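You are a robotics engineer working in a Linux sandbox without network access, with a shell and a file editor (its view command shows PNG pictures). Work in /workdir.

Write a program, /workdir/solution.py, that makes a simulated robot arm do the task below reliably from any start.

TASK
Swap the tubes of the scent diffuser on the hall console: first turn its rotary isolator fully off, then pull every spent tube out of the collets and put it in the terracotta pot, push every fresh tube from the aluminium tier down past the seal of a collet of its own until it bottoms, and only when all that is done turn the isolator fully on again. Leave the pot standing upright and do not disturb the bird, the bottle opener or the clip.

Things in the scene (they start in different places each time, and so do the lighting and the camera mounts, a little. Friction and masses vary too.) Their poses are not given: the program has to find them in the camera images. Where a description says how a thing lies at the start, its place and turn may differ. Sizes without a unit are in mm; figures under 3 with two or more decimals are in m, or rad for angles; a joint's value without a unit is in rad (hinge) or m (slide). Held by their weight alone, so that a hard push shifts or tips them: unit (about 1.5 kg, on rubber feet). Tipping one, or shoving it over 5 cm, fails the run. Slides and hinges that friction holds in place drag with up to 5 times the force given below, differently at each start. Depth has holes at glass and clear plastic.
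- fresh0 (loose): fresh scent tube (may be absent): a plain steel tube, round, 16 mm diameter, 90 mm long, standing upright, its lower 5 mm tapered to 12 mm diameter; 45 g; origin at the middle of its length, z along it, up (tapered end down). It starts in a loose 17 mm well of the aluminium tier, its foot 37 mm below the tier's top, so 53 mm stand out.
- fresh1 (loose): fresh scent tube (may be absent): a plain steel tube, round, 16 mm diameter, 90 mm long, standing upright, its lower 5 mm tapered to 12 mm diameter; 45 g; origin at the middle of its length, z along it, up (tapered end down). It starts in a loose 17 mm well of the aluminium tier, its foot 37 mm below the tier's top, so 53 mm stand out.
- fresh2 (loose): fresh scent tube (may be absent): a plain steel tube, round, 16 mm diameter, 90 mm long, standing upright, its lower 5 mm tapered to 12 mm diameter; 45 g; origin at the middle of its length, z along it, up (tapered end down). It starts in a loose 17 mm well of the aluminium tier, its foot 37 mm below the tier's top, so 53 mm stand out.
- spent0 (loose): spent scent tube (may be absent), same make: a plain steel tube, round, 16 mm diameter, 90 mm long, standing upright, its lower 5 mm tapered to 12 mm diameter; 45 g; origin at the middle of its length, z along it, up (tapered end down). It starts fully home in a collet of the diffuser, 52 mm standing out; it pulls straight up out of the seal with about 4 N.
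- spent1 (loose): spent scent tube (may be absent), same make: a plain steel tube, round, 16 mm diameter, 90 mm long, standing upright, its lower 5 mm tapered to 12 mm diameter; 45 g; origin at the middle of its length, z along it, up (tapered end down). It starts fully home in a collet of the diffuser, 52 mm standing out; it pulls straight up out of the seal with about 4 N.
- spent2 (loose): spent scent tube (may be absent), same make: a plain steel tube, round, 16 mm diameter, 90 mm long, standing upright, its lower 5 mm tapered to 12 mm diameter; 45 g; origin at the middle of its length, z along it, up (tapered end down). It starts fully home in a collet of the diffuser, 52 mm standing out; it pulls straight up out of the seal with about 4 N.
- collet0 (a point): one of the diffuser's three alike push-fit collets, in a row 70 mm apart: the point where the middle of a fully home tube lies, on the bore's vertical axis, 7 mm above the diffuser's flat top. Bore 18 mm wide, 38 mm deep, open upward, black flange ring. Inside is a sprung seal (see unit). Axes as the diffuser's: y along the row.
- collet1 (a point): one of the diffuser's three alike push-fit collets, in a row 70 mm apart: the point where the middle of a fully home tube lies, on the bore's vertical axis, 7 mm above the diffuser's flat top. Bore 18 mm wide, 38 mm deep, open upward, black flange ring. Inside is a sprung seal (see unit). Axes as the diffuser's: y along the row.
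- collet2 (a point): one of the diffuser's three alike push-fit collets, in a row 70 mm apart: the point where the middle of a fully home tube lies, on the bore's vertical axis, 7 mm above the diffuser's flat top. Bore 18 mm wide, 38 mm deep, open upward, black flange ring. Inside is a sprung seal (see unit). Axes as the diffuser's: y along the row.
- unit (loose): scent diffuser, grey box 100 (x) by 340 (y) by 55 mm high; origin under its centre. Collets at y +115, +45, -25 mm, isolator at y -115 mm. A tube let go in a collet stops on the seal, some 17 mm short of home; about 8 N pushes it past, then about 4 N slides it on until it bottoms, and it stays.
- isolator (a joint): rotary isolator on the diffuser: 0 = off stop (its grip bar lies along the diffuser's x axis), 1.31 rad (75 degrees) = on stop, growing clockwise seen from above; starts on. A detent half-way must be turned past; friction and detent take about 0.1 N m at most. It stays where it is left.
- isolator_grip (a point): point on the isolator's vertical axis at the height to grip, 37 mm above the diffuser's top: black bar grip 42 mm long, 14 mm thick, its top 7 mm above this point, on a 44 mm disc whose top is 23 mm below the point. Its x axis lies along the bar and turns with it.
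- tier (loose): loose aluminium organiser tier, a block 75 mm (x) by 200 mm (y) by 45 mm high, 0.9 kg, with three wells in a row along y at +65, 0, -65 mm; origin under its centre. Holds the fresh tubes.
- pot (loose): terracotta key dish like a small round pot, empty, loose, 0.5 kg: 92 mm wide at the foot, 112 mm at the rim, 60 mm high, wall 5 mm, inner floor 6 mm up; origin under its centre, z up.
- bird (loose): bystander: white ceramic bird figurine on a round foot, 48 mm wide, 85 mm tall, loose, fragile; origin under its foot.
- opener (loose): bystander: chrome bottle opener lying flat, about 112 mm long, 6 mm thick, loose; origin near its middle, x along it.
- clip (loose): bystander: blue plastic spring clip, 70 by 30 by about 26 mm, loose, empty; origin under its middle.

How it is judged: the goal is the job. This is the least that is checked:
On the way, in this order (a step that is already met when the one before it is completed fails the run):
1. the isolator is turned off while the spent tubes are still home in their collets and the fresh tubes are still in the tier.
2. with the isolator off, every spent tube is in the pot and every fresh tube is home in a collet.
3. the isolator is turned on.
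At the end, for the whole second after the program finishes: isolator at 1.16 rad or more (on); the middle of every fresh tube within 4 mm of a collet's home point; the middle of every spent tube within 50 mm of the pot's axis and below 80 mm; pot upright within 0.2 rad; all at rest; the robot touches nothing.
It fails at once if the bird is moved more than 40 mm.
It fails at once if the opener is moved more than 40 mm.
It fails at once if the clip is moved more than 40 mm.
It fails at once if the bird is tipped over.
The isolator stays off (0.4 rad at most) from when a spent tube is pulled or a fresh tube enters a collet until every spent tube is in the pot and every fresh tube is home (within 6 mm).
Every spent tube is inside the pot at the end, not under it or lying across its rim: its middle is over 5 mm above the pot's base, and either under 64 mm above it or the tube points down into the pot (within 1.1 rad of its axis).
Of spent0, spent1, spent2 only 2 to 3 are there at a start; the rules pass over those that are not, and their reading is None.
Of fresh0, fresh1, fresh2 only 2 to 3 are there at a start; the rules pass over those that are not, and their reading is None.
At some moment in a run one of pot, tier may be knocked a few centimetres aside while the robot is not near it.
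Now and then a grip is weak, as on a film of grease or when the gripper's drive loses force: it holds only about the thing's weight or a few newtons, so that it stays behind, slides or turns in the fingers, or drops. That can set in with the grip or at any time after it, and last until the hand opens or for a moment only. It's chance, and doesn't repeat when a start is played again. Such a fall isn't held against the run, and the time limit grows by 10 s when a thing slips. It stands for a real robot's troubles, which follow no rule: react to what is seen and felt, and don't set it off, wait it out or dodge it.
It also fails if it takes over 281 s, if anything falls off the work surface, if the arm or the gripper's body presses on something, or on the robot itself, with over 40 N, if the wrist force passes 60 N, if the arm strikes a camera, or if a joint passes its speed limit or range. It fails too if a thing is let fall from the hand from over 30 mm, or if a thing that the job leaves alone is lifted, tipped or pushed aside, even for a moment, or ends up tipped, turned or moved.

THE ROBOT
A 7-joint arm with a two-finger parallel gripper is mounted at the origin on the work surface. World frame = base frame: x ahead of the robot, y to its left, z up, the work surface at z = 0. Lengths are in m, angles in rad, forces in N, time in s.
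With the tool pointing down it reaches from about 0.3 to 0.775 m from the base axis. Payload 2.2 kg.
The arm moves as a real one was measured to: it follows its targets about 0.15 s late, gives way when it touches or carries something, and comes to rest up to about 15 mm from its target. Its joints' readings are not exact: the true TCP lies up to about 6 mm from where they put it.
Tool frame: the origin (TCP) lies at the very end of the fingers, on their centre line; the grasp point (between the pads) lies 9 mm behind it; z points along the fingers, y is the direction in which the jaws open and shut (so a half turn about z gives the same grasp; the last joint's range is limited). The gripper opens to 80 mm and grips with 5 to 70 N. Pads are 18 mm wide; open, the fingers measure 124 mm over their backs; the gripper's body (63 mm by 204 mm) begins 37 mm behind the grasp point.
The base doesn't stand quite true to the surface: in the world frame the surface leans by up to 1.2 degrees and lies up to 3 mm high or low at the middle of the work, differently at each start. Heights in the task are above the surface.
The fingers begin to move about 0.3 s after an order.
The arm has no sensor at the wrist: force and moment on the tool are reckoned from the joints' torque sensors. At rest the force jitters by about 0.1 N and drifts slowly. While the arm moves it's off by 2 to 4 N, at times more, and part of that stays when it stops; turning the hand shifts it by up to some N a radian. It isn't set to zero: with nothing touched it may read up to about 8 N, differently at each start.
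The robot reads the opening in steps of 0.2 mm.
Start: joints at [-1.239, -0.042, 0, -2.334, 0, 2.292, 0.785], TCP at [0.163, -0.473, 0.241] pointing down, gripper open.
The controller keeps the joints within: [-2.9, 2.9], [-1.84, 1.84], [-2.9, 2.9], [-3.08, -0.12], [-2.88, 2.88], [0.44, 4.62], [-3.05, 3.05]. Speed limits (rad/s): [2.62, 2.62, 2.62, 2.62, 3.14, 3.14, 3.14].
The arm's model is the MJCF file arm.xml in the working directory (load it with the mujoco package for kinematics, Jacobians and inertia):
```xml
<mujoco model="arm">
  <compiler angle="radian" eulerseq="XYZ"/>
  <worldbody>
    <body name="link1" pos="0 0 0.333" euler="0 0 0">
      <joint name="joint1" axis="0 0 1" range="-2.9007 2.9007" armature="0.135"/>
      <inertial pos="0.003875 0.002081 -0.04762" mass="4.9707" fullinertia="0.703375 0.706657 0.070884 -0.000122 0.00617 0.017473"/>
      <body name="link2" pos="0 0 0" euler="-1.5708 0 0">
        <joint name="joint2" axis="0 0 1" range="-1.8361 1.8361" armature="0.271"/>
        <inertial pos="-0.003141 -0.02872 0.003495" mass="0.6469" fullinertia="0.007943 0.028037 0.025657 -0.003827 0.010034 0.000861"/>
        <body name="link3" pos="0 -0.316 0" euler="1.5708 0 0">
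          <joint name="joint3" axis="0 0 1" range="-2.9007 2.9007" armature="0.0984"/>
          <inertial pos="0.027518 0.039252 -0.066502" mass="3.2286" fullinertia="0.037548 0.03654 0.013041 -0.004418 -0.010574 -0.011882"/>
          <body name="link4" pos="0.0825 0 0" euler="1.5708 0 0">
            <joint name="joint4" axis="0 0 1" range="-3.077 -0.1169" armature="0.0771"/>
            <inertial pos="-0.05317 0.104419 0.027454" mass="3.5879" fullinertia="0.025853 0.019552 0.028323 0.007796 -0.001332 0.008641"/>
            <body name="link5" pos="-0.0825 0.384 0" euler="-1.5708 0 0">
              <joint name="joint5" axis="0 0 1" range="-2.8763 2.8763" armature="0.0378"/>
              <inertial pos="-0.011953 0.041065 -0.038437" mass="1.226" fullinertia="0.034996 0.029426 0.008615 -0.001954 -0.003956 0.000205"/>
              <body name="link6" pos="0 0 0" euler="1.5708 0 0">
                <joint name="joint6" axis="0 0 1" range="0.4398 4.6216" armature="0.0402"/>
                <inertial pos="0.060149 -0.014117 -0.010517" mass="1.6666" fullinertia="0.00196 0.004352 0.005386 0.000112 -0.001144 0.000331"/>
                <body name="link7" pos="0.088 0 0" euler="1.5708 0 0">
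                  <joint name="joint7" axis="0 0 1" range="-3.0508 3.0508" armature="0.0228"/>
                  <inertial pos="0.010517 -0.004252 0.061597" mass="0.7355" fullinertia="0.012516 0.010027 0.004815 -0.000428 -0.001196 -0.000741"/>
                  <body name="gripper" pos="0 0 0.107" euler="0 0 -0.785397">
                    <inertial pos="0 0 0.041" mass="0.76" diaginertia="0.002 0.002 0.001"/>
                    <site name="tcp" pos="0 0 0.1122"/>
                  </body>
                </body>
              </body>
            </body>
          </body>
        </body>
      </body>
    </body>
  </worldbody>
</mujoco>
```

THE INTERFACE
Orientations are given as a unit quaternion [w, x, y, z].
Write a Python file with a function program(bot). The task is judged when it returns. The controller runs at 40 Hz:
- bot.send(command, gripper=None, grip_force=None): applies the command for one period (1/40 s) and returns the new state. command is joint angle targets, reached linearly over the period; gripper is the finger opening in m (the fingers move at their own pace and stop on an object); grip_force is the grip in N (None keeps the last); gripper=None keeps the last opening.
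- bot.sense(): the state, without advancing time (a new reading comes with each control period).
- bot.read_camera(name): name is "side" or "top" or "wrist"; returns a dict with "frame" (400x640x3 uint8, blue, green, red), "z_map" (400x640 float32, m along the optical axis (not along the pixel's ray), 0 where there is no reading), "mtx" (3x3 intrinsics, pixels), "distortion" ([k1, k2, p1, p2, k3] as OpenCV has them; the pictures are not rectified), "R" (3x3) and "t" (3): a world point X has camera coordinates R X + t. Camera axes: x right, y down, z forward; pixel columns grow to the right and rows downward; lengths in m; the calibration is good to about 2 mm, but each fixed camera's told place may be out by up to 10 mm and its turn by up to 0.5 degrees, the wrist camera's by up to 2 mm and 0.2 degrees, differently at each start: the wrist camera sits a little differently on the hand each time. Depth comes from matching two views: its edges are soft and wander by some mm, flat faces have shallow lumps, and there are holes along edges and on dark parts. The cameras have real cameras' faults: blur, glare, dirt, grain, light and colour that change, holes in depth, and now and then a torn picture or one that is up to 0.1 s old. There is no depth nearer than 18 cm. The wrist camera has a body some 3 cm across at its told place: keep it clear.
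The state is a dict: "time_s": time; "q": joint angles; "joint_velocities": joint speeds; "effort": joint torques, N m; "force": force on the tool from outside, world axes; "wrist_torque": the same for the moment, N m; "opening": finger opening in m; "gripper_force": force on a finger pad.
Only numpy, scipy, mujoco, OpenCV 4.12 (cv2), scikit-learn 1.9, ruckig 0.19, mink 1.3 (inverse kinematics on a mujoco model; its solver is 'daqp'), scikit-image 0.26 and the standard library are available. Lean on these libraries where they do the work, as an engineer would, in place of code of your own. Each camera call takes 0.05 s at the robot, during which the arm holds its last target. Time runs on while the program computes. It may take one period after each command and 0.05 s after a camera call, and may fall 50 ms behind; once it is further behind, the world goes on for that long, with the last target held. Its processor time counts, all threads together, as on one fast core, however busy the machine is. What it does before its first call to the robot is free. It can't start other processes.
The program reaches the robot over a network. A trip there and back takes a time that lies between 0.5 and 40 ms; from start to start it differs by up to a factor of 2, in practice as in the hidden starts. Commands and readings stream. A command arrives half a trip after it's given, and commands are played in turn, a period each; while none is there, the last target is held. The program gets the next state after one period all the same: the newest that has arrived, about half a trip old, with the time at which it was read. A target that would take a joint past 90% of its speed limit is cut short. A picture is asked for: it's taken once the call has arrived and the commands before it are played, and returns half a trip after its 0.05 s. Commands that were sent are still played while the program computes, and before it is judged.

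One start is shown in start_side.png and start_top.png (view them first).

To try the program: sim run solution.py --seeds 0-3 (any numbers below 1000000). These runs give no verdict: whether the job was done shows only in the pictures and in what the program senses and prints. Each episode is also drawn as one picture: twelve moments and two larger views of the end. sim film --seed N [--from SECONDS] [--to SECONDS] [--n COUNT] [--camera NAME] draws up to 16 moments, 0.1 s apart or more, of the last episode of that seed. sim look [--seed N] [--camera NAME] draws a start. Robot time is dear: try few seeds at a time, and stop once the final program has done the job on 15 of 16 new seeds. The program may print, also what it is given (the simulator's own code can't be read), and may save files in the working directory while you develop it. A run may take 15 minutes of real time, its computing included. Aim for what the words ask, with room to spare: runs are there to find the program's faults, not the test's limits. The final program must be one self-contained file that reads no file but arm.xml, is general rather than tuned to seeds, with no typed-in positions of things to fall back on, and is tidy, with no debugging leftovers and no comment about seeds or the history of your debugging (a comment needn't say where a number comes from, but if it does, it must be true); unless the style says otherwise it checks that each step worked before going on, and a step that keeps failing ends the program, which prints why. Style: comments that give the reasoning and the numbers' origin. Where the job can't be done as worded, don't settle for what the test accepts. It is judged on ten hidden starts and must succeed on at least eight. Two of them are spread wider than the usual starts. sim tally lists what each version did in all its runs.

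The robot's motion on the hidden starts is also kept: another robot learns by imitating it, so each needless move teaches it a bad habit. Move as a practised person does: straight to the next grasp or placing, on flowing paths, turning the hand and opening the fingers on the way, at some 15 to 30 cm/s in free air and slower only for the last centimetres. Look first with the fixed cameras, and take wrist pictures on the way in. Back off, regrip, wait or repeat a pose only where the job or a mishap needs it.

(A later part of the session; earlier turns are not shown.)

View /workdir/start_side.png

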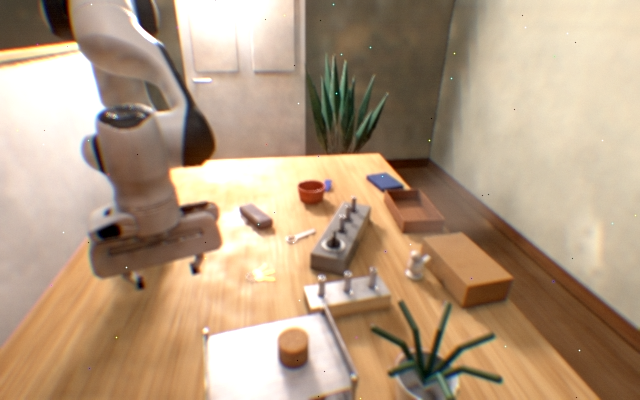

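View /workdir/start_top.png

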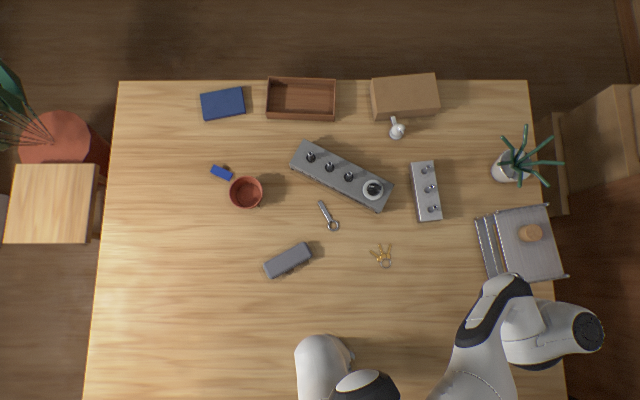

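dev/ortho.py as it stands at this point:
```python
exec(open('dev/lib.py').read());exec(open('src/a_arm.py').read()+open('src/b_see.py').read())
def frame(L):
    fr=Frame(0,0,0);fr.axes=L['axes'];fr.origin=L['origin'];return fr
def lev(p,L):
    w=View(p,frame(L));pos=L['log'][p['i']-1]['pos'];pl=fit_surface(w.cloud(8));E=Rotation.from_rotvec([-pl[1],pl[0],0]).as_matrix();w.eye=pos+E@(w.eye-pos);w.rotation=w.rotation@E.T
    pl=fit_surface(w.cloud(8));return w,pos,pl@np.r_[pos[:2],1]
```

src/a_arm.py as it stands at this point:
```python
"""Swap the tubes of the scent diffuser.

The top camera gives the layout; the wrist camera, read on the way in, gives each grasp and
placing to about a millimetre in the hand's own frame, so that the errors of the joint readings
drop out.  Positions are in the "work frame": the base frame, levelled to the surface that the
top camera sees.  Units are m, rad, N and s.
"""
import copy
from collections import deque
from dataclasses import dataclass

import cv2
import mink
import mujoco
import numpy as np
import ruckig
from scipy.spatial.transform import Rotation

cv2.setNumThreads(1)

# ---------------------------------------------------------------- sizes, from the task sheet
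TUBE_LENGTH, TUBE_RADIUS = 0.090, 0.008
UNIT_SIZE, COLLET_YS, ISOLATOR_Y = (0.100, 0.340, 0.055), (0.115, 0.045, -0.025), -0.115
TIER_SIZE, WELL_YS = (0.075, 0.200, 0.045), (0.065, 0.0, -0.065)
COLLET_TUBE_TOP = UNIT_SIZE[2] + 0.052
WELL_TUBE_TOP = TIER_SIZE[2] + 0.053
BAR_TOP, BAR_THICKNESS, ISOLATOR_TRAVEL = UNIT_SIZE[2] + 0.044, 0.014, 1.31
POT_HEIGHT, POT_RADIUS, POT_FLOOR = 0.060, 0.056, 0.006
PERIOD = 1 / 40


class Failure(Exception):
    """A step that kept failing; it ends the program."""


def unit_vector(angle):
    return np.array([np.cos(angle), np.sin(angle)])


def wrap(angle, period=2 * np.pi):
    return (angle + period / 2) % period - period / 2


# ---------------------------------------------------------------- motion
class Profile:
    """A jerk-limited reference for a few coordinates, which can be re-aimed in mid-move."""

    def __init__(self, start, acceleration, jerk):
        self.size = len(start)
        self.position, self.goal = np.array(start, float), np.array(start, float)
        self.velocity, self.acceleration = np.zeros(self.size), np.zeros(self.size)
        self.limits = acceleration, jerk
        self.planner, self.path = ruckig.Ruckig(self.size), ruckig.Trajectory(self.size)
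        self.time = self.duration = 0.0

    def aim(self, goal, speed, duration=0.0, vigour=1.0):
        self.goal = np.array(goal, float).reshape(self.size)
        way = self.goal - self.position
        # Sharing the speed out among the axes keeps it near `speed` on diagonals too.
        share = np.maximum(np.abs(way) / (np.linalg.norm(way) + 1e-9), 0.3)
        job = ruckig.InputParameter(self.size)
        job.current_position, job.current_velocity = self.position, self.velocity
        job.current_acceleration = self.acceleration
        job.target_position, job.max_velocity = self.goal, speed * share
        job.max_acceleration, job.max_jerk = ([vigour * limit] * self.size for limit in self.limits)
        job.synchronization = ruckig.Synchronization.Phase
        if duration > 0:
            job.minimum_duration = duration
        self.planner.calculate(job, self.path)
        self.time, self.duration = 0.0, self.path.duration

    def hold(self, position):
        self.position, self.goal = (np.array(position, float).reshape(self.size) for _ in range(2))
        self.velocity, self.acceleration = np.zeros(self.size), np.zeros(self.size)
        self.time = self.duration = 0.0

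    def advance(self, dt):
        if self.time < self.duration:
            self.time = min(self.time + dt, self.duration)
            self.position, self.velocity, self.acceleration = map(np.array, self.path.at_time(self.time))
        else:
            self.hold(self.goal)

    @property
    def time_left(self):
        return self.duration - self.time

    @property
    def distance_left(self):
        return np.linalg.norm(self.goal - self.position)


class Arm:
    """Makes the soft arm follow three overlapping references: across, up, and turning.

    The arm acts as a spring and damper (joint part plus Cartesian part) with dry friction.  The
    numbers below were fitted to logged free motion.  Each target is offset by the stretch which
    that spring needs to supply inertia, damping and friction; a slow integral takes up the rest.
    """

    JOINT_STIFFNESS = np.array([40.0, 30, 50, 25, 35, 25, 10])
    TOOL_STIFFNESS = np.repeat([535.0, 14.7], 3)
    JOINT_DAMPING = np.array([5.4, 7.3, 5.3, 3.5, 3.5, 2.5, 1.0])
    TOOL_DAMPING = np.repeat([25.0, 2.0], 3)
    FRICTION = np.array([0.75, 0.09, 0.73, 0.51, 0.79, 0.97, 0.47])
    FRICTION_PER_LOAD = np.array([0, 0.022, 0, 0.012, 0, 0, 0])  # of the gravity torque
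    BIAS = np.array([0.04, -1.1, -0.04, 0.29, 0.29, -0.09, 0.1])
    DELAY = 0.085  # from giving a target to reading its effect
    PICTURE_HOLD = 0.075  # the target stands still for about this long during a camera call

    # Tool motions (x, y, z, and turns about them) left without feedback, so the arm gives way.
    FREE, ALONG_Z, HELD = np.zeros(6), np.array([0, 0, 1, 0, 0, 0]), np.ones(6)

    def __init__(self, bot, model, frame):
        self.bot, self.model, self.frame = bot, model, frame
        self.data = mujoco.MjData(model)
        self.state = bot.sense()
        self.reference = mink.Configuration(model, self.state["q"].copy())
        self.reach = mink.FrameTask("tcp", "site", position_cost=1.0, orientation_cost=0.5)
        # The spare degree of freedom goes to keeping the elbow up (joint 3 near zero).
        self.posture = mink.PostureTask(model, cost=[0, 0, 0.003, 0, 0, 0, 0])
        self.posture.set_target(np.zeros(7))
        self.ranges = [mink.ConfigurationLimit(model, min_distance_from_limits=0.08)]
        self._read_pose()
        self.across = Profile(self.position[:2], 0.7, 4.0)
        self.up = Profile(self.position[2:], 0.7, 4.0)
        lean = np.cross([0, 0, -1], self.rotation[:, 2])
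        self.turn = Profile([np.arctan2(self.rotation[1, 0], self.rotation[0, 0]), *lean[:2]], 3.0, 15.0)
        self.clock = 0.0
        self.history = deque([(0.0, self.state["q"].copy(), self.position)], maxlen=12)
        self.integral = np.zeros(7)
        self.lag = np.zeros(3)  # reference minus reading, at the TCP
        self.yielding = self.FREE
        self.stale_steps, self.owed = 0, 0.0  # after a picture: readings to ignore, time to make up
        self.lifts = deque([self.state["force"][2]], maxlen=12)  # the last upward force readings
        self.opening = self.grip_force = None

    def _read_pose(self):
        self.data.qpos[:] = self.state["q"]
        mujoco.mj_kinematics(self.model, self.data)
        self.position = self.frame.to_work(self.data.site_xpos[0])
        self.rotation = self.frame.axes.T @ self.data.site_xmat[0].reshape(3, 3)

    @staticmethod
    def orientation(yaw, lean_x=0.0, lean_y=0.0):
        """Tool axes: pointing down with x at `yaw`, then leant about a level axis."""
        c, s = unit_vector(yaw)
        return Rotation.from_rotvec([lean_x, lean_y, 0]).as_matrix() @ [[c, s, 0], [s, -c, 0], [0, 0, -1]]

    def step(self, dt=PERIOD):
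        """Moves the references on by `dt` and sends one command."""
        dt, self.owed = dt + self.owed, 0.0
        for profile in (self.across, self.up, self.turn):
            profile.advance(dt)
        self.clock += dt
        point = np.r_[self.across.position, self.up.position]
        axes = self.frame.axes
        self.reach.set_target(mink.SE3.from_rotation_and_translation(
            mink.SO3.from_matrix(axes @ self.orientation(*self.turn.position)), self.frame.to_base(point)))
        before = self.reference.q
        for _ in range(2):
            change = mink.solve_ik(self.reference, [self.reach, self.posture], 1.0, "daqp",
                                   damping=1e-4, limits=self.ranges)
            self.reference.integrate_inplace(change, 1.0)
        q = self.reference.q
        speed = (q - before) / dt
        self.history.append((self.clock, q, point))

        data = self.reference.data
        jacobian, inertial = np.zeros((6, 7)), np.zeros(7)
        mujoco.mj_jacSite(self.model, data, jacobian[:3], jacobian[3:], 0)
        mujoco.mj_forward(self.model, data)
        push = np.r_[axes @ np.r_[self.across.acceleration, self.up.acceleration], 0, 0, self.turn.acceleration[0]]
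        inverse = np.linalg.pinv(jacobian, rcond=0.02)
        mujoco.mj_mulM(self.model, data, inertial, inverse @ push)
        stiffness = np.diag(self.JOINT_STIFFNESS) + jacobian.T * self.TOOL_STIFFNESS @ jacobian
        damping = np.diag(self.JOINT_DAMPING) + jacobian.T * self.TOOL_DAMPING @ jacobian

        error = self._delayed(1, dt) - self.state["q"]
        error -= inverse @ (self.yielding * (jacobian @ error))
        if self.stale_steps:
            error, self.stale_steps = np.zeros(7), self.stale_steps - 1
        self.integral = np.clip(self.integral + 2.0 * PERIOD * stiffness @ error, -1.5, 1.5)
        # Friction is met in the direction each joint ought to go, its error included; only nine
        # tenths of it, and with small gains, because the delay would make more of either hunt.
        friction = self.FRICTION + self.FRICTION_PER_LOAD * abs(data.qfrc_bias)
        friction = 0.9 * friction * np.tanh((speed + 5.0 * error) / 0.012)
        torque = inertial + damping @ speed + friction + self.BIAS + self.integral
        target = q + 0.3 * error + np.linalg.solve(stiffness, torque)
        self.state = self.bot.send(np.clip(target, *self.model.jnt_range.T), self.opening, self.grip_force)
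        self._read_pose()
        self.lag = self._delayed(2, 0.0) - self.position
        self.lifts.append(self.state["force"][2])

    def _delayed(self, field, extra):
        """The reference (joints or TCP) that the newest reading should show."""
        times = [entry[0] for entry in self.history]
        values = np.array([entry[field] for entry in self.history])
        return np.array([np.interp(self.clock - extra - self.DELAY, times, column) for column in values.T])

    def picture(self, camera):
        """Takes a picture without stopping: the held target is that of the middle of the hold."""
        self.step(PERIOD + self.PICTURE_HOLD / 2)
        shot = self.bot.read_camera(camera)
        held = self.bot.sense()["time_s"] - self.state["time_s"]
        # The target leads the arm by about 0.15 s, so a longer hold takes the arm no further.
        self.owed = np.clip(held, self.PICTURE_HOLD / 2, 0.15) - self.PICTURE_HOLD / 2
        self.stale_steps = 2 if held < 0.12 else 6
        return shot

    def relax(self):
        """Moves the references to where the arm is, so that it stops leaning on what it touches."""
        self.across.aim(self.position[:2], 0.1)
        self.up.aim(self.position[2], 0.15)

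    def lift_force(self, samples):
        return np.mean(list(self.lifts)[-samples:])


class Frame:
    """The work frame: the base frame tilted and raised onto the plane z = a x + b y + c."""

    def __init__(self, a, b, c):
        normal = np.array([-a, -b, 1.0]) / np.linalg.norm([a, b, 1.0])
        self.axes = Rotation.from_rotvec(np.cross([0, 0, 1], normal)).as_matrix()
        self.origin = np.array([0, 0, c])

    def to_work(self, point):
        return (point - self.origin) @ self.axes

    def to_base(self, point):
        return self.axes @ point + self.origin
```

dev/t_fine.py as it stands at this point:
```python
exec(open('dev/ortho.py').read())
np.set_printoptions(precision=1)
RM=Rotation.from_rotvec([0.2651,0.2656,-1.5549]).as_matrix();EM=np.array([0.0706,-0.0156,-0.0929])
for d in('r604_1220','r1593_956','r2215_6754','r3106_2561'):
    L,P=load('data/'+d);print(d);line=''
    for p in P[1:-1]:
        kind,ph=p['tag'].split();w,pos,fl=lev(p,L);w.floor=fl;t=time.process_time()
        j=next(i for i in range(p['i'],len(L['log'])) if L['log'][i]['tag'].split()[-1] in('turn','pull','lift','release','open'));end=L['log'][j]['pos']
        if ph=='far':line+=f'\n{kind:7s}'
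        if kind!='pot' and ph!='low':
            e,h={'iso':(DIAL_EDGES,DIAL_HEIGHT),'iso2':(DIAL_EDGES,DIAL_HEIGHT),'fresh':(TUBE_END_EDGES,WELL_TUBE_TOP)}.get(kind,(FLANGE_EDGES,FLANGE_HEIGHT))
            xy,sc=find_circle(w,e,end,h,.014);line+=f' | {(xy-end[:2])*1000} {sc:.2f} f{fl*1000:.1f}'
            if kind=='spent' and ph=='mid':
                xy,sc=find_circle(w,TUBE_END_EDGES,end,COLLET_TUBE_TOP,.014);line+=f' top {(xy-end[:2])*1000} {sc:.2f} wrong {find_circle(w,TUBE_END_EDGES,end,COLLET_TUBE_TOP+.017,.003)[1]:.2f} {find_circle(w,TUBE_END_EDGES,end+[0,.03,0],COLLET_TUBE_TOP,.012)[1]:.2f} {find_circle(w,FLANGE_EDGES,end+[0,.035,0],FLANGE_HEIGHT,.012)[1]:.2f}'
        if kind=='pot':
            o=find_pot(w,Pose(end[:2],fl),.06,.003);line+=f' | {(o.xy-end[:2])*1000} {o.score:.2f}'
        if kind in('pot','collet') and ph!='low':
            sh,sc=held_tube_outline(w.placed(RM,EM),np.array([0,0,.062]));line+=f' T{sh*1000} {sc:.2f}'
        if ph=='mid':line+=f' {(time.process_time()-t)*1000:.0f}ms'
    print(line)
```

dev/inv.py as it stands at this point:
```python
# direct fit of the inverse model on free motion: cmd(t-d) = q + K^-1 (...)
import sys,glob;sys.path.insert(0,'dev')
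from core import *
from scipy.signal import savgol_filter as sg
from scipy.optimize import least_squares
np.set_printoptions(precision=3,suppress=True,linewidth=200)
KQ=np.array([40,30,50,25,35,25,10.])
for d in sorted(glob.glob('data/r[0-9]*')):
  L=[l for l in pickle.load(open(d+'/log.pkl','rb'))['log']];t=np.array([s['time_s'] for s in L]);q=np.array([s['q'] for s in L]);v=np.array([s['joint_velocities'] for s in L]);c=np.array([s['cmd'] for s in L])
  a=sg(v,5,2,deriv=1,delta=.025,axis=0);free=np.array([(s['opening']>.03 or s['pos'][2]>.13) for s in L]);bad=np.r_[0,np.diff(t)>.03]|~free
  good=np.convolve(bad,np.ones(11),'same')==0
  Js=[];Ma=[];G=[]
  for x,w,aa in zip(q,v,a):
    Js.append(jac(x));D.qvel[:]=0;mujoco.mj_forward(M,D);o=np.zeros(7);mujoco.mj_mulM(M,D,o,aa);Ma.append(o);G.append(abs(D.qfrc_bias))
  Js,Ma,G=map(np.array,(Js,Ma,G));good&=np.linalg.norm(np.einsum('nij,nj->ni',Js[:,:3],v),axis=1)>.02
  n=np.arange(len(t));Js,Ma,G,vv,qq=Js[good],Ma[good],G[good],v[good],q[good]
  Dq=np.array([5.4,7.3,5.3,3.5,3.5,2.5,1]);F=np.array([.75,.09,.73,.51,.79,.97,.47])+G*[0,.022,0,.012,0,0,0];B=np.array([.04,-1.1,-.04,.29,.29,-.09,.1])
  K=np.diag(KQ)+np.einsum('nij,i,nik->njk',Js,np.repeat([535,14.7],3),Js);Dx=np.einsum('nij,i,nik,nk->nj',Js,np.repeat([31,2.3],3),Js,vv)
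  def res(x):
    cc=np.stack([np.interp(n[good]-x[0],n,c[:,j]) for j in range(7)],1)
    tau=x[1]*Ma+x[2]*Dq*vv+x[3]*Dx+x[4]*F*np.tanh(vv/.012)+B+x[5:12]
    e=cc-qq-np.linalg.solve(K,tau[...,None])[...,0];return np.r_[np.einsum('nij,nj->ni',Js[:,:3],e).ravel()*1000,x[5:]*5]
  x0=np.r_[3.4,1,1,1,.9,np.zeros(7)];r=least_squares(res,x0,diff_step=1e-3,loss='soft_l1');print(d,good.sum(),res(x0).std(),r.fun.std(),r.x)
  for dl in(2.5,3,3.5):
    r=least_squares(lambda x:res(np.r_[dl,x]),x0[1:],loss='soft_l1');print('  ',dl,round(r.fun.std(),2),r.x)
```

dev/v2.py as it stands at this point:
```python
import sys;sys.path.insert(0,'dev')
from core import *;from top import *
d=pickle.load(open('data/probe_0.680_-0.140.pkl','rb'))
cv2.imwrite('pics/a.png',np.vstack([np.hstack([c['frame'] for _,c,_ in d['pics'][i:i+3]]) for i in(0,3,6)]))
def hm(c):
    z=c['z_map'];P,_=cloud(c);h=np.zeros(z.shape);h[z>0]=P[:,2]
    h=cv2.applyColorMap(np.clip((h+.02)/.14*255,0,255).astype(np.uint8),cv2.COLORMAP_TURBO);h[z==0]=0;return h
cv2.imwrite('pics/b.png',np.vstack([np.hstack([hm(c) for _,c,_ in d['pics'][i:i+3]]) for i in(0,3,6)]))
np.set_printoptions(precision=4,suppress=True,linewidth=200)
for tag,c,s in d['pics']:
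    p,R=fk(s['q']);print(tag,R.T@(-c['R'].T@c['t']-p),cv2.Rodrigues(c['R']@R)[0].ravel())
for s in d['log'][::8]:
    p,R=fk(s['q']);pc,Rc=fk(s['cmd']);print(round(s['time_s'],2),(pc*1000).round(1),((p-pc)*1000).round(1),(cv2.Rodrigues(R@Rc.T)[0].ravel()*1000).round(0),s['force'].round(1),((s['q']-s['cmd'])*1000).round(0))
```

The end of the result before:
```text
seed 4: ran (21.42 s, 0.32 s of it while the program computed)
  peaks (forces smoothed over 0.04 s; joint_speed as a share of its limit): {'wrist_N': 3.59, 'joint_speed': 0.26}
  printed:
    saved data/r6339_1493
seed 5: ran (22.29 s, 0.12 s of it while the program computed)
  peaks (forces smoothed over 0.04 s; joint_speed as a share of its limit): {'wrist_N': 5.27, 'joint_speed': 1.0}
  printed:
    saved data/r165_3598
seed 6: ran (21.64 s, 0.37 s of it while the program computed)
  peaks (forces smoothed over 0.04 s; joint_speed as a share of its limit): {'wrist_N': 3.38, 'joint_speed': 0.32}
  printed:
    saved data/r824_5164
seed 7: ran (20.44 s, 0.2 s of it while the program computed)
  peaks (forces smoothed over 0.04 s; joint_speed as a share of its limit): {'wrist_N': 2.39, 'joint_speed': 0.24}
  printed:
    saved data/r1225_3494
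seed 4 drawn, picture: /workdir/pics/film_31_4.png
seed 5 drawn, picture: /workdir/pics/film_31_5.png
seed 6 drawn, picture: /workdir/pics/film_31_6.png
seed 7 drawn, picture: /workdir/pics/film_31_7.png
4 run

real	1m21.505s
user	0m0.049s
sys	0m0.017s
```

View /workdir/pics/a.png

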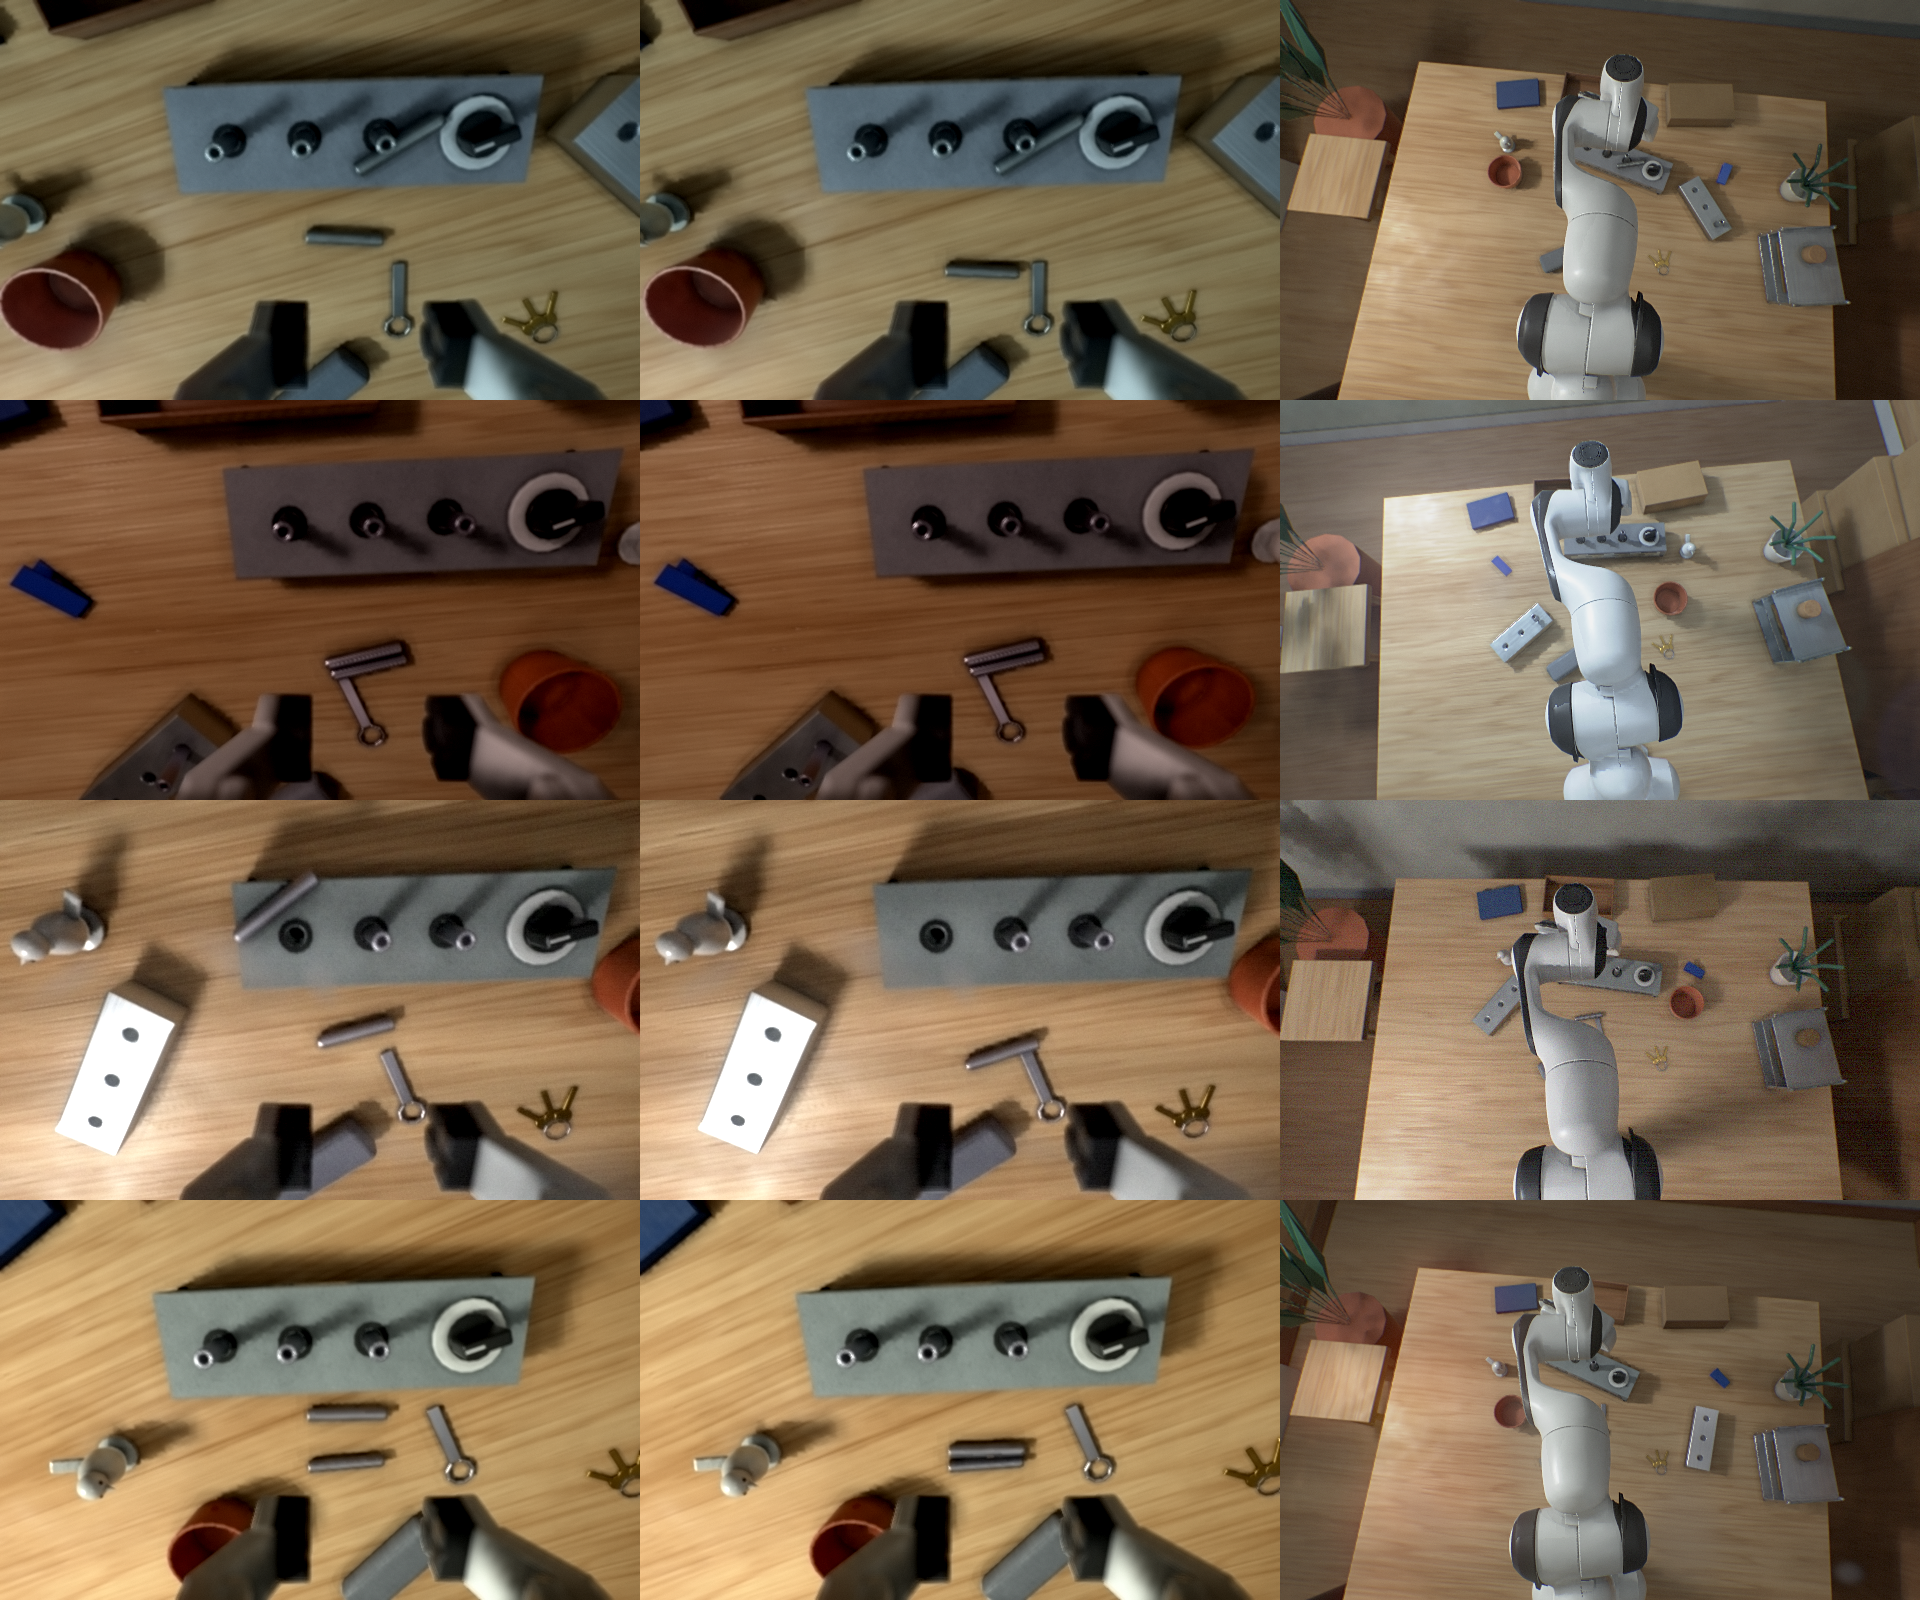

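```bash
cd /workdir; python - <<'E'
exec(open('dev/lib.py').read())
L,P=load('data/r165_3598');l=L['log'];v=np.array([s['joint_velocities'] for s in l]);i=abs(v).max(1).argmax();print(i,len(l),abs(v).max(0))
np.set_printoptions(precision=3)
for s in l[max(0,i-14):i+6]:print(round(s['time_s'],2),s['tag'],s['pos'],s['turn'],s['cmd']-s['q'],s['joint_velocities'])
print([(p['tag'],p['skew']) for p in P[2:8]])
E
```

```text
88 788 [2.6 1.4 2.5 1.  2.4 1.5 1.8]
2.19 take_from_tier/approach [ 0.261 -0.092  0.206] [-0.475 -0.005 -0.   ] [ 0.328  0.002  0.044 -0.038 -0.003  0.076  0.164] [-0.306 -0.987  2.383  0.22   2.078 -1.386 -0.823]
2.22 take_from_tier/approach [ 0.264 -0.08   0.202] [-0.464 -0.005 -0.   ] [ 0.399  0.072 -0.08  -0.047 -0.099  0.146  0.223] [ 0.099 -0.878  2.118  0.207  1.521 -1.079 -0.202]
2.24 take_from_tier/approach [ 0.267 -0.068  0.197] [-0.452 -0.005 -0.   ] [ 0.458  0.139 -0.181 -0.052 -0.181  0.21   0.274] [ 0.482 -0.737  1.71   0.171  0.923 -0.683  0.125]
2.27 take_from_tier/approach [ 0.269 -0.056  0.193] [-0.441 -0.005 -0.   ] [ 0.511  0.206 -0.277 -0.056 -0.253  0.266  0.32 ] [ 0.86  -0.576  1.202  0.099  0.372 -0.256  0.492]
2.29 take_from_tier/approach [ 0.27  -0.046  0.19 ] [-0.43  -0.004 -0.   ] [ 0.553  0.264 -0.36  -0.057 -0.309  0.306  0.356] [ 1.214 -0.402  0.642  0.019 -0.081  0.042  0.818]
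2.32 take_from_tier/approach [ 0.271 -0.038  0.188] [-0.419 -0.004 -0.   ] [ 0.572  0.302 -0.412 -0.054 -0.341  0.326  0.373] [ 1.527 -0.228  0.072 -0.03  -0.396  0.236  1.05 ]
2.34 take_from_tier/approach [ 0.272 -0.03   0.188] [-0.407 -0.004 -0.   ] [ 0.581  0.335 -0.45  -0.049 -0.363  0.338  0.382] [ 1.774 -0.04  -0.387 -0.073 -0.759  0.564  1.288]
2.37 take_from_tier/approach [ 0.274 -0.023  0.19 ] [-0.396 -0.004 -0.   ] [ 0.582  0.364 -0.473 -0.042 -0.374  0.341  0.384] [ 1.965  0.111 -0.823 -0.124 -1.082  0.812  1.491]
2.39 take_from_tier/approach [ 0.275 -0.017  0.193] [-0.385 -0.004 -0.   ] [ 0.572  0.391 -0.483 -0.03  -0.377  0.335  0.377] [ 2.116  0.262 -1.213 -0.172 -1.322  0.978  1.616]
2.42 take_from_tier/approach [ 0.277 -0.012  0.197] [-0.374 -0.004 -0.   ] [ 0.552  0.416 -0.478 -0.007 -0.374  0.315  0.368] [ 2.237  0.416 -1.531 -0.206 -1.489  1.074  1.68 ]
2.44 take_from_tier/approach [ 0.279 -0.007  0.202] [-0.363 -0.004 -0.   ] [ 0.532  0.427 -0.464  0.006 -0.361  0.298  0.354] [ 2.339  0.577 -1.75  -0.227 -1.593  1.115  1.694]
2.47 take_from_tier/approach [ 0.281 -0.002  0.207] [-0.351 -0.004 -0.   ] [ 0.507  0.431 -0.439  0.02  -0.343  0.277  0.338] [ 2.424  0.727 -1.894 -0.228 -1.656  1.158  1.706]
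2.49 take_from_tier/approach [0.283 0.003 0.211] [-0.34  -0.004 -0.   ] [ 0.477  0.429 -0.406  0.035 -0.322  0.254  0.321] [ 2.498  0.851 -2.001 -0.197 -1.714  1.223  1.728]
2.52 take_from_tier/approach [0.284 0.009 0.214] [-0.329 -0.003 -0.   ] [ 0.442  0.425 -0.369  0.051 -0.298  0.226  0.302] [ 2.564  0.948 -2.084 -0.114 -1.771  1.25   1.766]
2.54 take_from_tier/approach [0.287 0.015 0.217] [-0.318 -0.003 -0.   ] [ 0.404  0.417 -0.329  0.065 -0.271  0.196  0.279] [ 2.624  1.029 -2.139 -0.01  -1.771  1.208  1.796]
2.57 take_from_tier/approach [0.289 0.022 0.22 ] [-0.306 -0.003 -0.   ] [ 0.364  0.407 -0.287  0.077 -0.244  0.167  0.255] [ 2.614  1.09  -2.08   0.065 -1.648  1.089  1.706]
2.59 take_from_tier/approach [0.292 0.031 0.223] [-0.295 -0.003 -0.   ] [ 0.322  0.393 -0.246  0.087 -0.219  0.141  0.232] [ 2.61   1.151 -1.947  0.1   -1.483  0.939  1.623]
2.62 take_from_tier/approach [0.295 0.04  0.224] [-0.284 -0.003 -0.   ] [ 0.28   0.378 -0.209  0.097 -0.199  0.118  0.211] [ 2.519  1.203 -1.753  0.119 -1.324  0.807  1.561]
2.64 take_from_tier/approach [0.296 0.051 0.224] [-0.273 -0.003 -0.   ] [ 0.24   0.361 -0.176  0.108 -0.182  0.098  0.189] [ 2.348  1.253 -1.526  0.133 -1.178  0.689  1.476]
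2.67 take_from_tier/approach [0.297 0.061 0.222] [-0.261 -0.003 -0.   ] [ 0.203  0.342 -0.149  0.118 -0.169  0.081  0.17 ] [ 2.12   1.302 -1.291  0.149 -1.046  0.585  1.363]
[('__init__', None), ('take_from_tier/approach', array([0., 0., 0.])), ('take_from_tier/approach', array([0.006, 0.011, 0.   ])), ('take_from_tier/approach', array([0.005, 0.012, 0.   ])), ('', array([0.004, 0.012, 0.   ])), ('', array([0.018, 0.008, 0.   ]))]
```

```bash
cd /workdir; python - <<'E'
s=open('src/a_arm.py').read()
s=s.replace("""        self.ranges = [mink.ConfigurationLimit(model, min_distance_from_limits=0.08)]
""","""        self.ranges = [mink.ConfigurationLimit(model, min_distance_from_limits=0.08),
                       mink.VelocityLimit(model, {f"joint{n}": 1.8 for n in range(1, 8)})]
""")
a=s.index("        axes = self.frame.axes\n");b=s.index("        q = self.reference.q\n")
s=s[:a]+'''        point[:2] *= max(1, self.NEAREST / np.hypot(*point[:2]))
        axes, before = self.frame.axes, self.reference.q
        self._solve(self.reference, point, self.turn.position, dt)
'''+s[b:]
s=s.replace('''    def step(self, dt=PERIOD):''','''    def _solve(self, configuration, point, turn, dt):
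        """Takes `configuration` to a pose, as far as the joints can go in `dt`."""
        rotation = mink.SO3.from_matrix(self.frame.axes @ self.orientation(*turn))
        self.reach.set_target(mink.SE3.from_rotation_and_translation(rotation, self.frame.to_base(point)))
        for _ in range(2):
            speed = mink.solve_ik(configuration, [self.reach, self.posture], dt / 2, "daqp",
                                  damping=1e-4, limits=self.ranges)
            configuration.integrate_inplace(speed, dt / 2)

    def rehearse(self, q, poses):
        """The joints after moving from `q` through (point, turn) poses in turn; None if the arm
        would meet a limit, whip a joint round, or fold the hand against the forearm on the way."""
        configuration = mink.Configuration(self.model, q.copy())
        for start, end in zip(poses, poses[1:]):
            start, end = np.r_[start], np.r_[end]
            # In steps of 2 cm or 0.1 rad, with twice that turn allowed to any joint.
            count = int(max(np.linalg.norm(end[:3] - start[:3]) / 0.02, np.linalg.norm(end[3:] - start[3:]) / 0.1)) + 1
            for pose in np.linspace(start, end, count + 1)[1:]:
                self._solve(configuration, pose[:3], pose[3:], 0.12)
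                room = np.min(abs(configuration.q[:, None] - self.model.jnt_range))
                if (np.linalg.norm(self.reach.compute_error(configuration)) > 0.004 or room < 0.15
                        or configuration.q[5] < 1.0 or configuration.q[3] > -0.7):
                    return None
        return configuration.q

    def step(self, dt=PERIOD):''')
s=s.replace("    PICTURE_HOLD =","    NEAREST = 0.29  # paths are bent round the base: any nearer, the elbow is folded to its limit\n    PICTURE_HOLD =")
open('src/a_arm.py','w').write(s)
E
cat >> src/b_see.py <<'E'


def find_lying_tubes(view, centre, half):
    """Tubes lying on the surface, the tier, the diffuser or the pot's rim, as poses along them."""
    found = []
    for support in (0.0, TIER_SIZE[2], UNIT_SIZE[2], POT_HEIGHT):
        plan = view.plan(centre, view.floor + support + 0.012, half, 0.0015)
        rise = plan.height - view.floor - support
        # The bottle opener is lower than this band; the clip is wider than a tube, and shorter.
        band = cv2.medianBlur(((rise > 0.009) & (rise < 0.025)).astype(np.uint8), 5)
        band = cv2.morphologyEx(band, cv2.MORPH_OPEN, cv2.getStructuringElement(cv2.MORPH_ELLIPSE, (5, 5)))
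        for outline in cv2.findContours(band, cv2.RETR_LIST, cv2.CHAIN_APPROX_NONE)[0]:
            middle, sides, _ = cv2.minAreaRect(outline)
            if not (0.078 < max(sides) * plan.cell < 0.1 and min(sides) * plan.cell < 0.024):
                continue
            blob = cv2.drawContours(np.zeros_like(band), [outline], 0, 1, cv2.FILLED)
            around = rise[cv2.dilate(blob, np.ones((9, 9))) > blob]
            if np.mean(around > 0.018) < 0.25:  # else it is a band of some block's side
                cells = np.argwhere(blob)
                along = np.linalg.svd(cells - cells.mean(axis=0), full_matrices=False)[2][0]
                found.append(Pose(plan.corner + np.array(middle[::-1]) * plan.cell, support, np.arctan2(*along[::-1])))
    return found
E
export OMP_NUM_THREADS=1 OPENBLAS_NUM_THREADS=1; python - <<'E'
exec(open('dev/ortho.py').read())
np.set_printoptions(precision=3);ims=[]
for d in glob.glob('data/r[0-9]*'):
    L,P=load(d);print(d)
    for p in P[2:]:
        if p['tag']=='' and p['name']=='wrist':
            w,pos,fl=lev(p,L);w.floor=fl;t=time.time();T=find_lying_tubes(w,pos[:2],.35);print(round(time.time()-t,2),[np.r_[o.xy,o.floor,o.yaw] for o in T])
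            for o in T:
                pl=w.plan(o.xy,fl+o.floor+.008,.06,.0004);im=cv2.warpAffine(pl.colour,cv2.getRotationMatrix2D((150,150),90-np.degrees(o.yaw),1),(301,301))[100:200];ims.append(cv2.normalize(im,None,0,255,cv2.NORM_MINMAX))
sheet(ims,6,'pics/a.png')
n=0
for d in glob.glob('data/old/r[0-9]*')[:5]:
    L,P=load(d)
    for p in P[2::3]:
        if p['name']=='wrist':
            w,pos,fl=lev(p,L);w.floor=fl;T=find_lying_tubes(w,pos[:2],.35);n+=1
            if T:print('false',d,p['tag'],pos,[np.r_[o.xy,o.floor,o.yaw] for o in T])
print(n)
E
```

View /workdir/pics/a.png

```text
data/r1225_3494
0.04 [array([ 0.606, -0.024,  0.055, -1.81 ]), array([ 0.607, -0.024,  0.06 , -1.806])]
0.04 [array([ 0.606, -0.024,  0.055, -1.817]), array([ 0.607, -0.023,  0.06 , -1.808])]
0.04 [array([ 0.606, -0.025,  0.055, -1.812]), array([ 0.607, -0.024,  0.06 , -1.807])]
0.04 [array([ 0.515,  0.009,  0.   , -1.881])]
0.04 [array([ 0.471,  0.023,  0.   , -1.889])]
0.04 [array([ 0.472,  0.024,  0.   , -1.903])]
data/r165_3598
0.03 [array([ 0.517, -0.024,  0.   ,  1.781])]
0.03 [array([ 0.517, -0.023,  0.   ,  1.788])]
0.03 [array([ 0.517, -0.023,  0.   ,  1.793])]
0.03 []
0.03 []
0.03 []
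data/r824_5164
0.03 [array([ 0.569,  0.054,  0.055, -1.149]), array([ 0.569,  0.053,  0.06 , -1.148])]
0.04 [array([ 0.569,  0.053,  0.055, -1.163]), array([ 0.57 ,  0.052,  0.06 , -1.157])]
0.03 [array([ 0.569,  0.053,  0.055, -1.159]), array([ 0.57 ,  0.052,  0.06 , -1.15 ])]
0.03 [array([ 0.479,  0.034,  0.   , -1.416]), array([ 0.634,  0.096,  0.055, -1.066]), array([ 0.635,  0.094,  0.06 , -1.065])]
0.03 [array([0.725, 0.13 , 0.   , 1.72 ]), array([ 0.451,  0.028,  0.   , -1.344])]
0.03 [array([0.451, 0.028, 0.   , 1.791])]
data/r6339_1493
0.04 [array([ 0.524,  0.102,  0.   , -1.816])]
0.03 [array([ 0.465,  0.116,  0.   , -1.826])]
0.03 [array([ 0.465,  0.116,  0.   , -1.823])]
0.04 [array([ 0.524,  0.095,  0.   , -1.901]), array([ 0.464,  0.115,  0.   , -1.824])]
0.04 []
0.04 []
false data/old/r1593_956 pot near [ 0.451 -0.208  0.2  ] [array([ 0.552, -0.044,  0.045,  1.788])]
63
```

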